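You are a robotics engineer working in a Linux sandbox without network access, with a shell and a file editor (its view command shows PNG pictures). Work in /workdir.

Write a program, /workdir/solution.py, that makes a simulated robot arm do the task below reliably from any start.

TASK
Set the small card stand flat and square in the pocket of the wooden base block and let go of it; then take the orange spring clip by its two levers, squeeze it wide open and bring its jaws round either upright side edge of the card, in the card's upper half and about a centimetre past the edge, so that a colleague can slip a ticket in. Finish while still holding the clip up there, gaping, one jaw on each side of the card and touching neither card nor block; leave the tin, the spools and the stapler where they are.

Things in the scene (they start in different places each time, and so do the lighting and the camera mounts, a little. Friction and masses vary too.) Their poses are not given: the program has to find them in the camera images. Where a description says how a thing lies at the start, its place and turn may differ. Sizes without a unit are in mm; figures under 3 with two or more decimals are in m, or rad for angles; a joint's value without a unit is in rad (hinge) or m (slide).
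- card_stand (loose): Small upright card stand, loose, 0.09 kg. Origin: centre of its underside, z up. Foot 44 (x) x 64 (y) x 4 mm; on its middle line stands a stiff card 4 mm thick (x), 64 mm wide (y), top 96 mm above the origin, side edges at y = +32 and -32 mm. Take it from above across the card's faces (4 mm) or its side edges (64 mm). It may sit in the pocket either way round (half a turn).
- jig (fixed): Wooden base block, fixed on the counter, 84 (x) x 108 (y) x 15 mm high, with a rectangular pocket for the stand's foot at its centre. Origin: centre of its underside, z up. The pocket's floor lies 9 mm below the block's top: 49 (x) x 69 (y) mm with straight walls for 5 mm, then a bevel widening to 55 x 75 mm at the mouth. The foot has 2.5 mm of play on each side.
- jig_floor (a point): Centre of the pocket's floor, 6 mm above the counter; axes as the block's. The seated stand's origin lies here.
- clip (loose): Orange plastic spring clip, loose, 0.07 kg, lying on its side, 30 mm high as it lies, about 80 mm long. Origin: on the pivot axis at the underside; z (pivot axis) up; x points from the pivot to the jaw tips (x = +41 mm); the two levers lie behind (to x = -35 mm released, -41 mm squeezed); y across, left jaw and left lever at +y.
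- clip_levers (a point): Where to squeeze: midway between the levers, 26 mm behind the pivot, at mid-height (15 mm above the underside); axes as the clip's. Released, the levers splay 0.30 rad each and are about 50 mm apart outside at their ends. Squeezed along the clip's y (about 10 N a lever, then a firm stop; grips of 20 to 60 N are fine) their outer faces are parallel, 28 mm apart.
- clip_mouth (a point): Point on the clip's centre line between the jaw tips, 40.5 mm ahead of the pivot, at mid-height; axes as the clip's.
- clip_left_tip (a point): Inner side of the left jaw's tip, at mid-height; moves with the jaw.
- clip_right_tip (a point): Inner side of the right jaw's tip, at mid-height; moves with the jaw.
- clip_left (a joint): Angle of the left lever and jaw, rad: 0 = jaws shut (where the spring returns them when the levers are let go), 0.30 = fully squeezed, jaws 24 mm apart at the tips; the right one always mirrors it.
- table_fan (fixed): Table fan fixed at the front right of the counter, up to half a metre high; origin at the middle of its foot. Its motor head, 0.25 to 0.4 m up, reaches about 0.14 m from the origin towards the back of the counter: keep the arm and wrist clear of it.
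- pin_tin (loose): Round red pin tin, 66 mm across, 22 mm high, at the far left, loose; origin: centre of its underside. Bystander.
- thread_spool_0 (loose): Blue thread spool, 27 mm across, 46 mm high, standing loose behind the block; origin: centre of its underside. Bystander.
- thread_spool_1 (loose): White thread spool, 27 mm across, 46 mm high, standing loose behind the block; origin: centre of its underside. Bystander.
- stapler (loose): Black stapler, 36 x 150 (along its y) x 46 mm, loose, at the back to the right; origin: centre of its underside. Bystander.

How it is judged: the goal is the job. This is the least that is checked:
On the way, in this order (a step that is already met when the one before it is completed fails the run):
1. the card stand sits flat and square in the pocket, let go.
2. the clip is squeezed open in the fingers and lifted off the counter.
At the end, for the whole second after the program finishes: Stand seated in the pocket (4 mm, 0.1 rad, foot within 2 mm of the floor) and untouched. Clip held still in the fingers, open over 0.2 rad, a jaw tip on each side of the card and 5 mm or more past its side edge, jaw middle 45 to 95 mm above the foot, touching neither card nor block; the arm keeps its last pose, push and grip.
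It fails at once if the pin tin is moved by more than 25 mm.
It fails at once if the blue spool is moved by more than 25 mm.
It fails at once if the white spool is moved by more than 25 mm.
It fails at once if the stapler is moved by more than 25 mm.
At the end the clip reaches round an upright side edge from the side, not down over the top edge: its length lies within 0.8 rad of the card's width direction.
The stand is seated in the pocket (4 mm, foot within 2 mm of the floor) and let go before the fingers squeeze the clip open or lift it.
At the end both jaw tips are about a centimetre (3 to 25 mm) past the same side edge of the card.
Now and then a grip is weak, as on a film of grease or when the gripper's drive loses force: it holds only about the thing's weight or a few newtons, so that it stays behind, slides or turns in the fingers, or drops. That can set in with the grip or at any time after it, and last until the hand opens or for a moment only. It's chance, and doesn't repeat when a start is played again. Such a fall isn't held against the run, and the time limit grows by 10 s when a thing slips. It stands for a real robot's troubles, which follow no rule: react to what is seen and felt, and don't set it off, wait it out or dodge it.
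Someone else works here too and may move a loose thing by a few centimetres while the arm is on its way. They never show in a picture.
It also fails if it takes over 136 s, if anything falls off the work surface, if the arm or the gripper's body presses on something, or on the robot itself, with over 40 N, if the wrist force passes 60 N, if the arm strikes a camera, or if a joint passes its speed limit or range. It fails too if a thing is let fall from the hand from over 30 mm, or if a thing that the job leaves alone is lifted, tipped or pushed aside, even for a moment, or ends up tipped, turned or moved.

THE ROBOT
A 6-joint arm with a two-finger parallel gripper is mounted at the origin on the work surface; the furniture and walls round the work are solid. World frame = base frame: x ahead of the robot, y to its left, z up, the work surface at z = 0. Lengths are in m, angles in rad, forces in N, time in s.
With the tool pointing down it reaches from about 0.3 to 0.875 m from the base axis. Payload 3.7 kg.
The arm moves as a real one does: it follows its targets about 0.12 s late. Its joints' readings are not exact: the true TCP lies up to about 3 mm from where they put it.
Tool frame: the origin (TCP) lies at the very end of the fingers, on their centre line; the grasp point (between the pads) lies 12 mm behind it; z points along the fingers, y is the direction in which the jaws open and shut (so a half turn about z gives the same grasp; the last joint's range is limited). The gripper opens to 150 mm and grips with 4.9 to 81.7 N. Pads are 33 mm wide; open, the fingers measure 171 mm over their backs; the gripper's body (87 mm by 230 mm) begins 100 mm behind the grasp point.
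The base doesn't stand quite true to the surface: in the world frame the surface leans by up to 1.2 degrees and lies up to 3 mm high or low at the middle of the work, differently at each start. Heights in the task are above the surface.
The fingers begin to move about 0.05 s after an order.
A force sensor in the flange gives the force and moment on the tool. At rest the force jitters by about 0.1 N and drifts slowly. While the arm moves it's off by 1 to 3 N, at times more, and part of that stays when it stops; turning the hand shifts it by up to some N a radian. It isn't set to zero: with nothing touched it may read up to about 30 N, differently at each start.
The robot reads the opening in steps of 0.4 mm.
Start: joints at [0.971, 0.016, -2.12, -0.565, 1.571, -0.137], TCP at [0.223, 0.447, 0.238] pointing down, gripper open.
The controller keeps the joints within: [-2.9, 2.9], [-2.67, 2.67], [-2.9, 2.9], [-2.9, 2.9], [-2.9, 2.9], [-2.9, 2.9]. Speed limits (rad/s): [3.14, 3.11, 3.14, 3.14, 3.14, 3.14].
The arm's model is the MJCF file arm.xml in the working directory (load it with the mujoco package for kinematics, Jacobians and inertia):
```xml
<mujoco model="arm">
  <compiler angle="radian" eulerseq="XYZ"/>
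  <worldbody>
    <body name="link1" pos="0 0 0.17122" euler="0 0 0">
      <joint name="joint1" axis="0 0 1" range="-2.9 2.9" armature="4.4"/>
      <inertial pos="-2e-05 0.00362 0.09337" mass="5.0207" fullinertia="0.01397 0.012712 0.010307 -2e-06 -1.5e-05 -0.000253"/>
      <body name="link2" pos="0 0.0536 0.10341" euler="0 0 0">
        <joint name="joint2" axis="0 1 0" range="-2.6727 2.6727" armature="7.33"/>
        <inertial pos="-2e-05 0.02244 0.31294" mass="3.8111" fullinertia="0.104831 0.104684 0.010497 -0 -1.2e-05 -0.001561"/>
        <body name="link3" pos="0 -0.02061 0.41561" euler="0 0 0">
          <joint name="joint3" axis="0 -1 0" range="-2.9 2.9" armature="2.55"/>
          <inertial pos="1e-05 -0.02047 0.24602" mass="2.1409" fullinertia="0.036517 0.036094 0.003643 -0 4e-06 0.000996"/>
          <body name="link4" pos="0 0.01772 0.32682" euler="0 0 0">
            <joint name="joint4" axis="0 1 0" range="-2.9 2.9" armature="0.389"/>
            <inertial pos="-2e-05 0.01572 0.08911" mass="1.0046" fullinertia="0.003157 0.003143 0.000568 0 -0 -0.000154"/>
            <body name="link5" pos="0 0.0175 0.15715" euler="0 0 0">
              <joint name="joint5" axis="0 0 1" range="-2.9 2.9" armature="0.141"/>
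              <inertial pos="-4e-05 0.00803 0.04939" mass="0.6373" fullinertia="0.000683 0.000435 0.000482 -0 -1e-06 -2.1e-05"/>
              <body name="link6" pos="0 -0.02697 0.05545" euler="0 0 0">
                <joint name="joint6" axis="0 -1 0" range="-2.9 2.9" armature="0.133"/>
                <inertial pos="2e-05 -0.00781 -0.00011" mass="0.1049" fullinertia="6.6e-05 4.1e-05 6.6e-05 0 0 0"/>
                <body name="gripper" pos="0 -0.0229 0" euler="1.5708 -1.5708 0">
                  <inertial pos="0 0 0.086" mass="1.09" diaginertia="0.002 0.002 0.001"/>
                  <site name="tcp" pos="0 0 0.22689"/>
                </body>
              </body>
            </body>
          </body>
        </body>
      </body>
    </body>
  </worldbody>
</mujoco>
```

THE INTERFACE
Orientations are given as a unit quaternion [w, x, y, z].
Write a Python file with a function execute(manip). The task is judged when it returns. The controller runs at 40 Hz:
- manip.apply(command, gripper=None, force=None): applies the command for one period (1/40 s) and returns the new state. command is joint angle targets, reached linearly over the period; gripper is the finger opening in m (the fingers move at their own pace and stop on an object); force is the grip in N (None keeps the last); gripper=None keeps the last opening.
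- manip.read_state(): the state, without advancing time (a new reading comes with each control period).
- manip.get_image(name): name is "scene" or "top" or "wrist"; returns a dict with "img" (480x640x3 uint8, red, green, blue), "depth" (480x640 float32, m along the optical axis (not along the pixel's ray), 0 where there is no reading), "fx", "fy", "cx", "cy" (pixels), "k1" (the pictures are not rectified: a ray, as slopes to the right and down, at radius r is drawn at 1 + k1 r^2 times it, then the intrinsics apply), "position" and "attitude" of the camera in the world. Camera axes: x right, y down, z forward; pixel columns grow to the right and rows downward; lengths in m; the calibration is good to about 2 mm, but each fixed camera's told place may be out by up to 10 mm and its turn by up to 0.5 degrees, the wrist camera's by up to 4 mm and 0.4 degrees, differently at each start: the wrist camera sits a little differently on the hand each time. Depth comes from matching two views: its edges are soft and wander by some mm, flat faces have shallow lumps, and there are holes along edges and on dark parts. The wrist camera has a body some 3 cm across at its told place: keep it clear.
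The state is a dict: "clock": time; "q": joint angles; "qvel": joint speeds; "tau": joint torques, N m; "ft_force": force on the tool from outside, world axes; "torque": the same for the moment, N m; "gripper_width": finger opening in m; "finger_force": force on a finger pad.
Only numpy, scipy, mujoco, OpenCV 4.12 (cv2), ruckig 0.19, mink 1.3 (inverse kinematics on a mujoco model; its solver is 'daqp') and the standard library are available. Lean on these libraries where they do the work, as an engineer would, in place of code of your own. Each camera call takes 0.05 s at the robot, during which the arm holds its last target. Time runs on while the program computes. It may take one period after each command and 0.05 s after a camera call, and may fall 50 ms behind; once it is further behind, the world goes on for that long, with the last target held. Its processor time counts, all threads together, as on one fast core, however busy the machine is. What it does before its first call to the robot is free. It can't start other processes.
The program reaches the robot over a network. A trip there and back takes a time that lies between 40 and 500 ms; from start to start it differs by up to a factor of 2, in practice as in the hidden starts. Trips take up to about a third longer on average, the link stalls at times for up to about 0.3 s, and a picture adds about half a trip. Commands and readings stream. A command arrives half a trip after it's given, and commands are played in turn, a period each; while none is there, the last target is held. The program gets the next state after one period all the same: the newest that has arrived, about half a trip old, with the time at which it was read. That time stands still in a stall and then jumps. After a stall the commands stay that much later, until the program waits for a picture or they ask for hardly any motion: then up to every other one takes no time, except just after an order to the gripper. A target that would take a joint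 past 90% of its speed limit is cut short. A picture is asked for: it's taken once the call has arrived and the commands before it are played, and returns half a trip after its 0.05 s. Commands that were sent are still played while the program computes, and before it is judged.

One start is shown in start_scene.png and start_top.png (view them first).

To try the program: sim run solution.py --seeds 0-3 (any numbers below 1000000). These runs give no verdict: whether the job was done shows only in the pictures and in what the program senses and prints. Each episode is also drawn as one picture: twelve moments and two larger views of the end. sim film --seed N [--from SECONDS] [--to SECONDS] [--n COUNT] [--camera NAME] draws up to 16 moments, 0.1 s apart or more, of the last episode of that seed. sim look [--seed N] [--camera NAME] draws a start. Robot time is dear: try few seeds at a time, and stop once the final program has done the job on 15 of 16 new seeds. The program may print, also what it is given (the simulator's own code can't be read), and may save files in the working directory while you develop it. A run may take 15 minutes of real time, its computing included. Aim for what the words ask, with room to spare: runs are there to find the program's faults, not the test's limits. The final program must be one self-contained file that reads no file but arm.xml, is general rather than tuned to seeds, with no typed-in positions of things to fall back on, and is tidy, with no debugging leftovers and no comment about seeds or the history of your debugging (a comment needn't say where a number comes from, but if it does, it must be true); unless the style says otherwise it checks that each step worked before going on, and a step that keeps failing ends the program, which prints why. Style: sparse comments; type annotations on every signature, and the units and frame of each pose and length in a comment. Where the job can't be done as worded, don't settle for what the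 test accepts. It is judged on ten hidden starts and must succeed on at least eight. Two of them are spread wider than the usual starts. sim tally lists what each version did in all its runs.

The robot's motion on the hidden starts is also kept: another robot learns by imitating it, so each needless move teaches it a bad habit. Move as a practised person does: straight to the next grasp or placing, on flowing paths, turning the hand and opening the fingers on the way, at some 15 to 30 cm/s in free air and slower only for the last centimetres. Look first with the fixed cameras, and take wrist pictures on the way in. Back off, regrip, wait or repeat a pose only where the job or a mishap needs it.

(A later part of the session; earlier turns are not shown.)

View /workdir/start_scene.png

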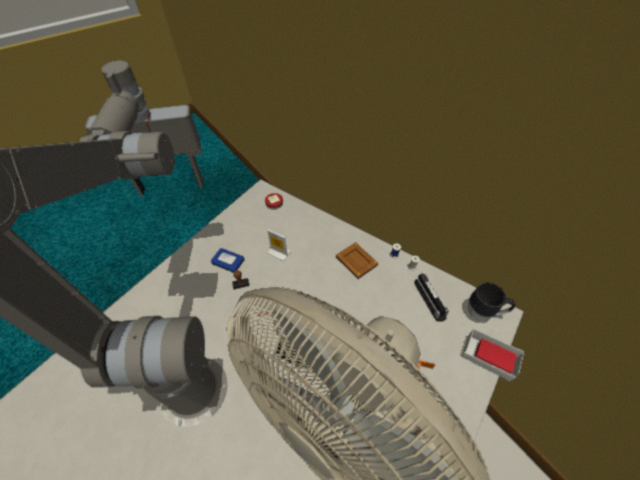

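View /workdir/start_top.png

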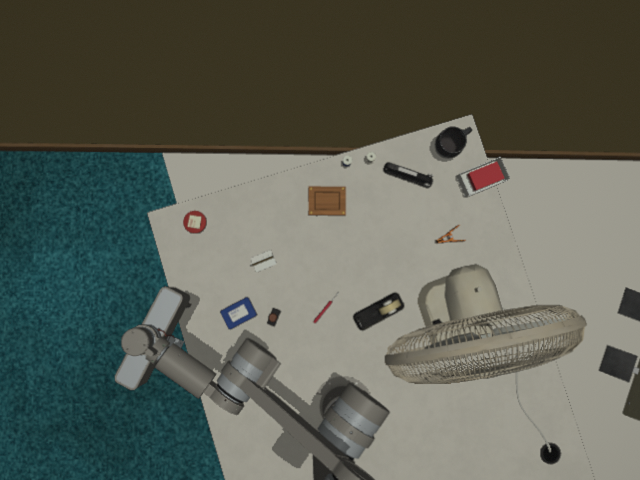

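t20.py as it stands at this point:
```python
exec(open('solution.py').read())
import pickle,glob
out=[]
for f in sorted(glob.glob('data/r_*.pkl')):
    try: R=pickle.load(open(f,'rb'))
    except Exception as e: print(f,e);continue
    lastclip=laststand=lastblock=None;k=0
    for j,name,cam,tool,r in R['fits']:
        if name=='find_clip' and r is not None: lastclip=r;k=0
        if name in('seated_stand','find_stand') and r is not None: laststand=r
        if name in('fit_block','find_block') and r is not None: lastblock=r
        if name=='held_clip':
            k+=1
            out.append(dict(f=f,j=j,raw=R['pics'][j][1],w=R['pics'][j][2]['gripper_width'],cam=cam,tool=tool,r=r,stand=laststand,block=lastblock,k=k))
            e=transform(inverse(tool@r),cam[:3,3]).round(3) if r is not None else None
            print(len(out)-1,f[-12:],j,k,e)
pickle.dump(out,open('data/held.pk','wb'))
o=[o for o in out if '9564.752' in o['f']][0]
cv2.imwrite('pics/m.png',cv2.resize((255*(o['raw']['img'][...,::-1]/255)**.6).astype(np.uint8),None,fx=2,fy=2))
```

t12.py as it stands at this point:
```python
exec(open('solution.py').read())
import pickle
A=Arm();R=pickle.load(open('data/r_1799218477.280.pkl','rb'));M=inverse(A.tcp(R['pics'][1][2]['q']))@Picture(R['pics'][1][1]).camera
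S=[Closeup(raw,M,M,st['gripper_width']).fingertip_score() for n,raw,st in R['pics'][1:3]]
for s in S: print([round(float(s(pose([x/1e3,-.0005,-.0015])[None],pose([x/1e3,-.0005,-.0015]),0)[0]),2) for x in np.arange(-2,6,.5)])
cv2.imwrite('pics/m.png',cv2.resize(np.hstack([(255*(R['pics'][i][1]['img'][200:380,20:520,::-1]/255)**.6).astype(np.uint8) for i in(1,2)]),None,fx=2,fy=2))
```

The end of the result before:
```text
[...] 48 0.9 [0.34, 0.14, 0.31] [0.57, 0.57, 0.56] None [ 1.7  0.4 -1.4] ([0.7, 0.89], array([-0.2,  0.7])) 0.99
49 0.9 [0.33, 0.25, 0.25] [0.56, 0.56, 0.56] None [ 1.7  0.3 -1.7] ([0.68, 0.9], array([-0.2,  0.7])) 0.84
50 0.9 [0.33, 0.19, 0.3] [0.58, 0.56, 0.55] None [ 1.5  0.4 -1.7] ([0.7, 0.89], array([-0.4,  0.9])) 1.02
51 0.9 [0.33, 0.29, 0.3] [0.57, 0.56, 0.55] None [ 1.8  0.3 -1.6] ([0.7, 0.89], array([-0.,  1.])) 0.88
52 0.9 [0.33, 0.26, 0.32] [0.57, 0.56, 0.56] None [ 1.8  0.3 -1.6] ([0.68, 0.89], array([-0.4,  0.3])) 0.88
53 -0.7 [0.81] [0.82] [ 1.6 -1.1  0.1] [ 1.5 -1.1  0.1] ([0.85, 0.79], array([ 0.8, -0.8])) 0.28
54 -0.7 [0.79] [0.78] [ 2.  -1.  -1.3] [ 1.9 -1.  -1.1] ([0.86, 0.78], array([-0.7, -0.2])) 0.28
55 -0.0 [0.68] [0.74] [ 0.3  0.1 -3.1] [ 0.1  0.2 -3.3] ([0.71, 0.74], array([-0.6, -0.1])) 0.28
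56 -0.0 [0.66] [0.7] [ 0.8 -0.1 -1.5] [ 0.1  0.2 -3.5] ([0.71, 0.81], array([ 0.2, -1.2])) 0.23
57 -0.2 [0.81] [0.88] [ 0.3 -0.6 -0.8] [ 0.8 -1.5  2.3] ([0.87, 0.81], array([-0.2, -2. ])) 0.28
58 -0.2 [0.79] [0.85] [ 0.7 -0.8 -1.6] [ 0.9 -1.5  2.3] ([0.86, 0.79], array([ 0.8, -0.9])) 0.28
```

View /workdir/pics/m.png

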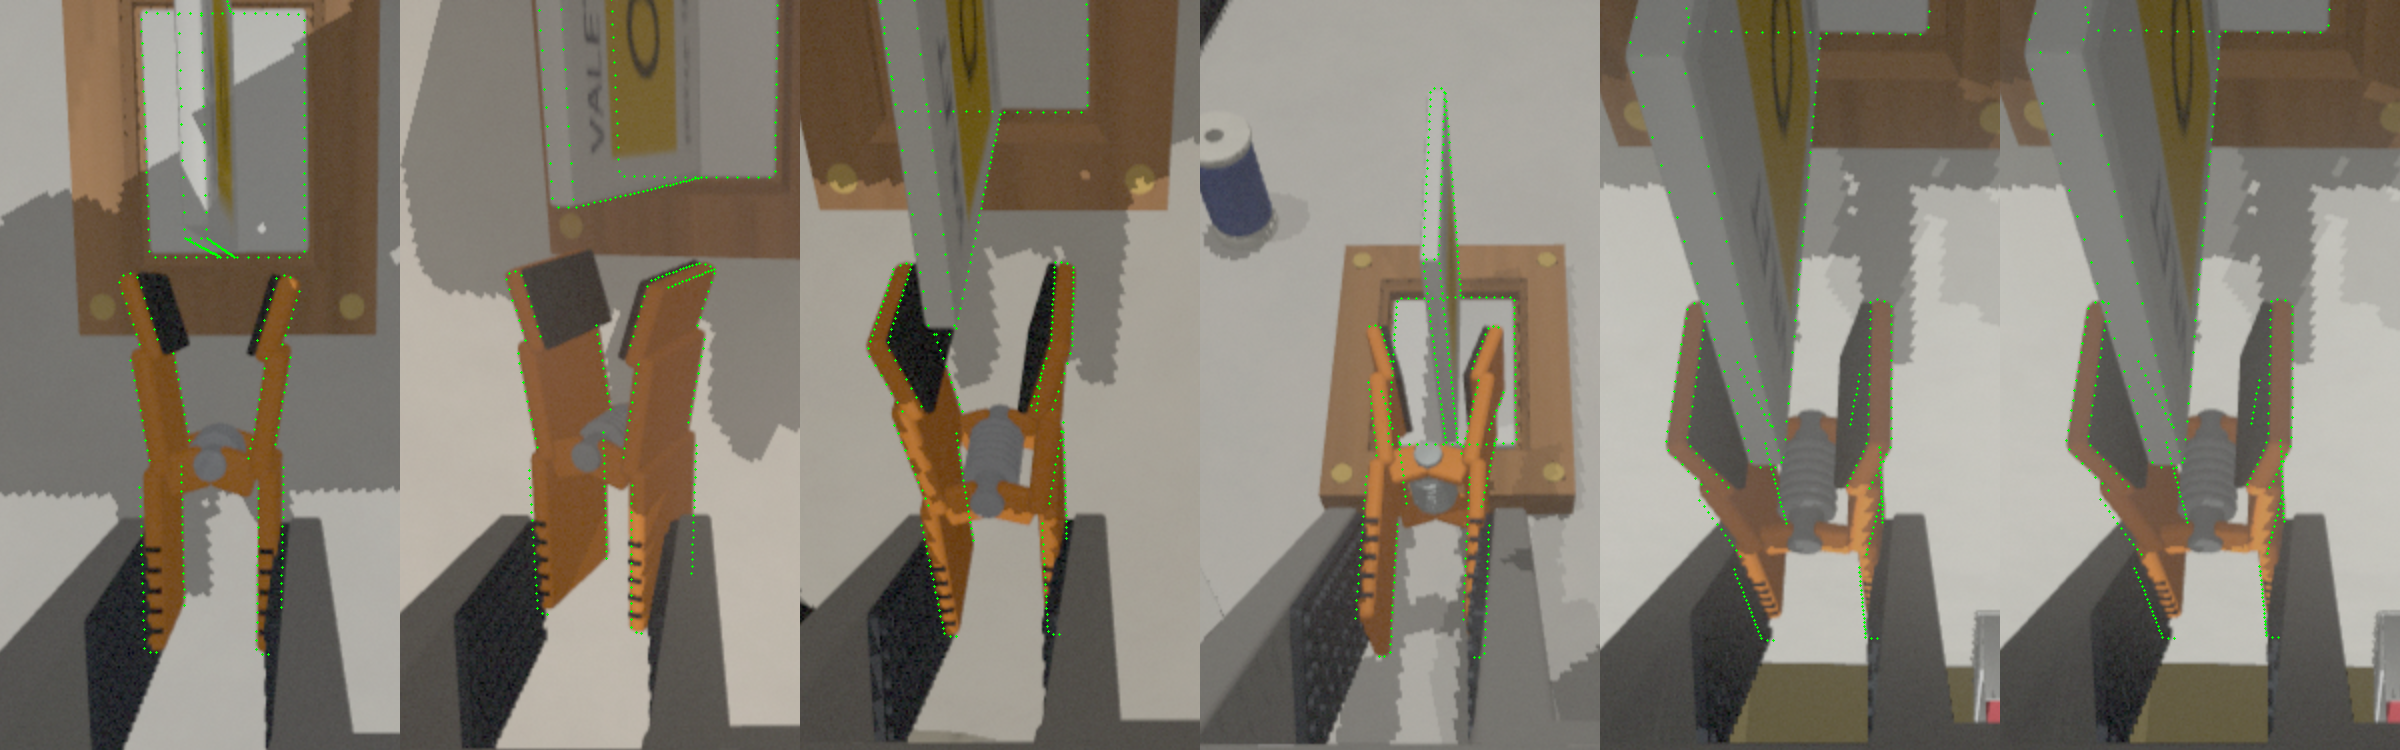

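```bash
cd /workdir && cat > t22.py <<'EOF'
exec(open('solution.py').read())
import pickle
D=pickle.load(open('data/held.pk','rb'))
def f3(T): return None if T is None else (np.round(T[:3,3]*1e3,1).tolist(),np.round(Rotation.from_matrix(T[:3,:3]).as_euler('ZYX'),2).tolist())
o=D[48];told=inverse(o['tool'])@Picture(o['raw']).camera;true=inverse(o['tool'])@o['cam']
ex=CLIP_GRIPS.held[np.argmin(CLIP_GRIPS.cost+100*np.abs(CLIP_GRIPS.tool[:,0,2]+np.sin(.873)))]
v=Closeup(o['raw'],told,true,o['w']);r=v.held_clip(ex,.3,o['stand']);print(f3(inverse(ex)@r),v.eye_in(v.tool@r))
sc=v.clip_score(.3,o['stand']);ims=[]
for p in(-.3,-.2,-.1,0,.1,.2):
    piv=v.tool@r@pose(CLIP_TIP);st=piv@pose(pitch=p)@pose(-CLIP_TIP)
    T,q=fit(st,piv,[.002,.001,.002,.01,.02,.02],sc);print(p,round(q,2),f3(inverse(v.tool@ex)@T))
    im=np.ascontiguousarray((255*(v.rgb[...,::-1]/255)**.6).astype(np.uint8));im=cv2.resize(im,None,fx=3,fy=3)
    P=trace(clip_lines(.3,v.eye_in(T)),.002).points;P=P[~behind_clip(P,.3,v.eye_in(T))]
    for u in v.project(transform(T,P)): cv2.circle(im,tuple(((u+.5)*3).astype(int)),1,(0,255,0),-1)
    ims.append(im[400:1050,570:970])
cv2.imwrite('pics/m.png',np.hstack(ims))
EOF
python t22.py
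```

View /workdir/pics/m.png

```text
([0.6, 0.5, 1.7], [0.0, 0.08, 0.02]) [ 0.15272702 -0.0202616   0.11080789]
-0.3 0.4 ([2.3, 1.1, -5.8], [-0.01, -0.14, 0.01])
-0.2 0.54 ([1.1, 0.9, -2.6], [-0.0, -0.04, 0.01])
-0.1 0.59 ([0.7, 0.7, 0.0], [-0.0, 0.04, 0.01])
0 0.57 ([0.7, 0.3, 2.2], [0.01, 0.09, 0.02])
0.1 0.48 ([1.2, -0.2, 6.0], [0.02, 0.18, 0.03])
0.2 0.45 ([1.5, -0.4, 6.9], [0.02, 0.2, 0.02])
```

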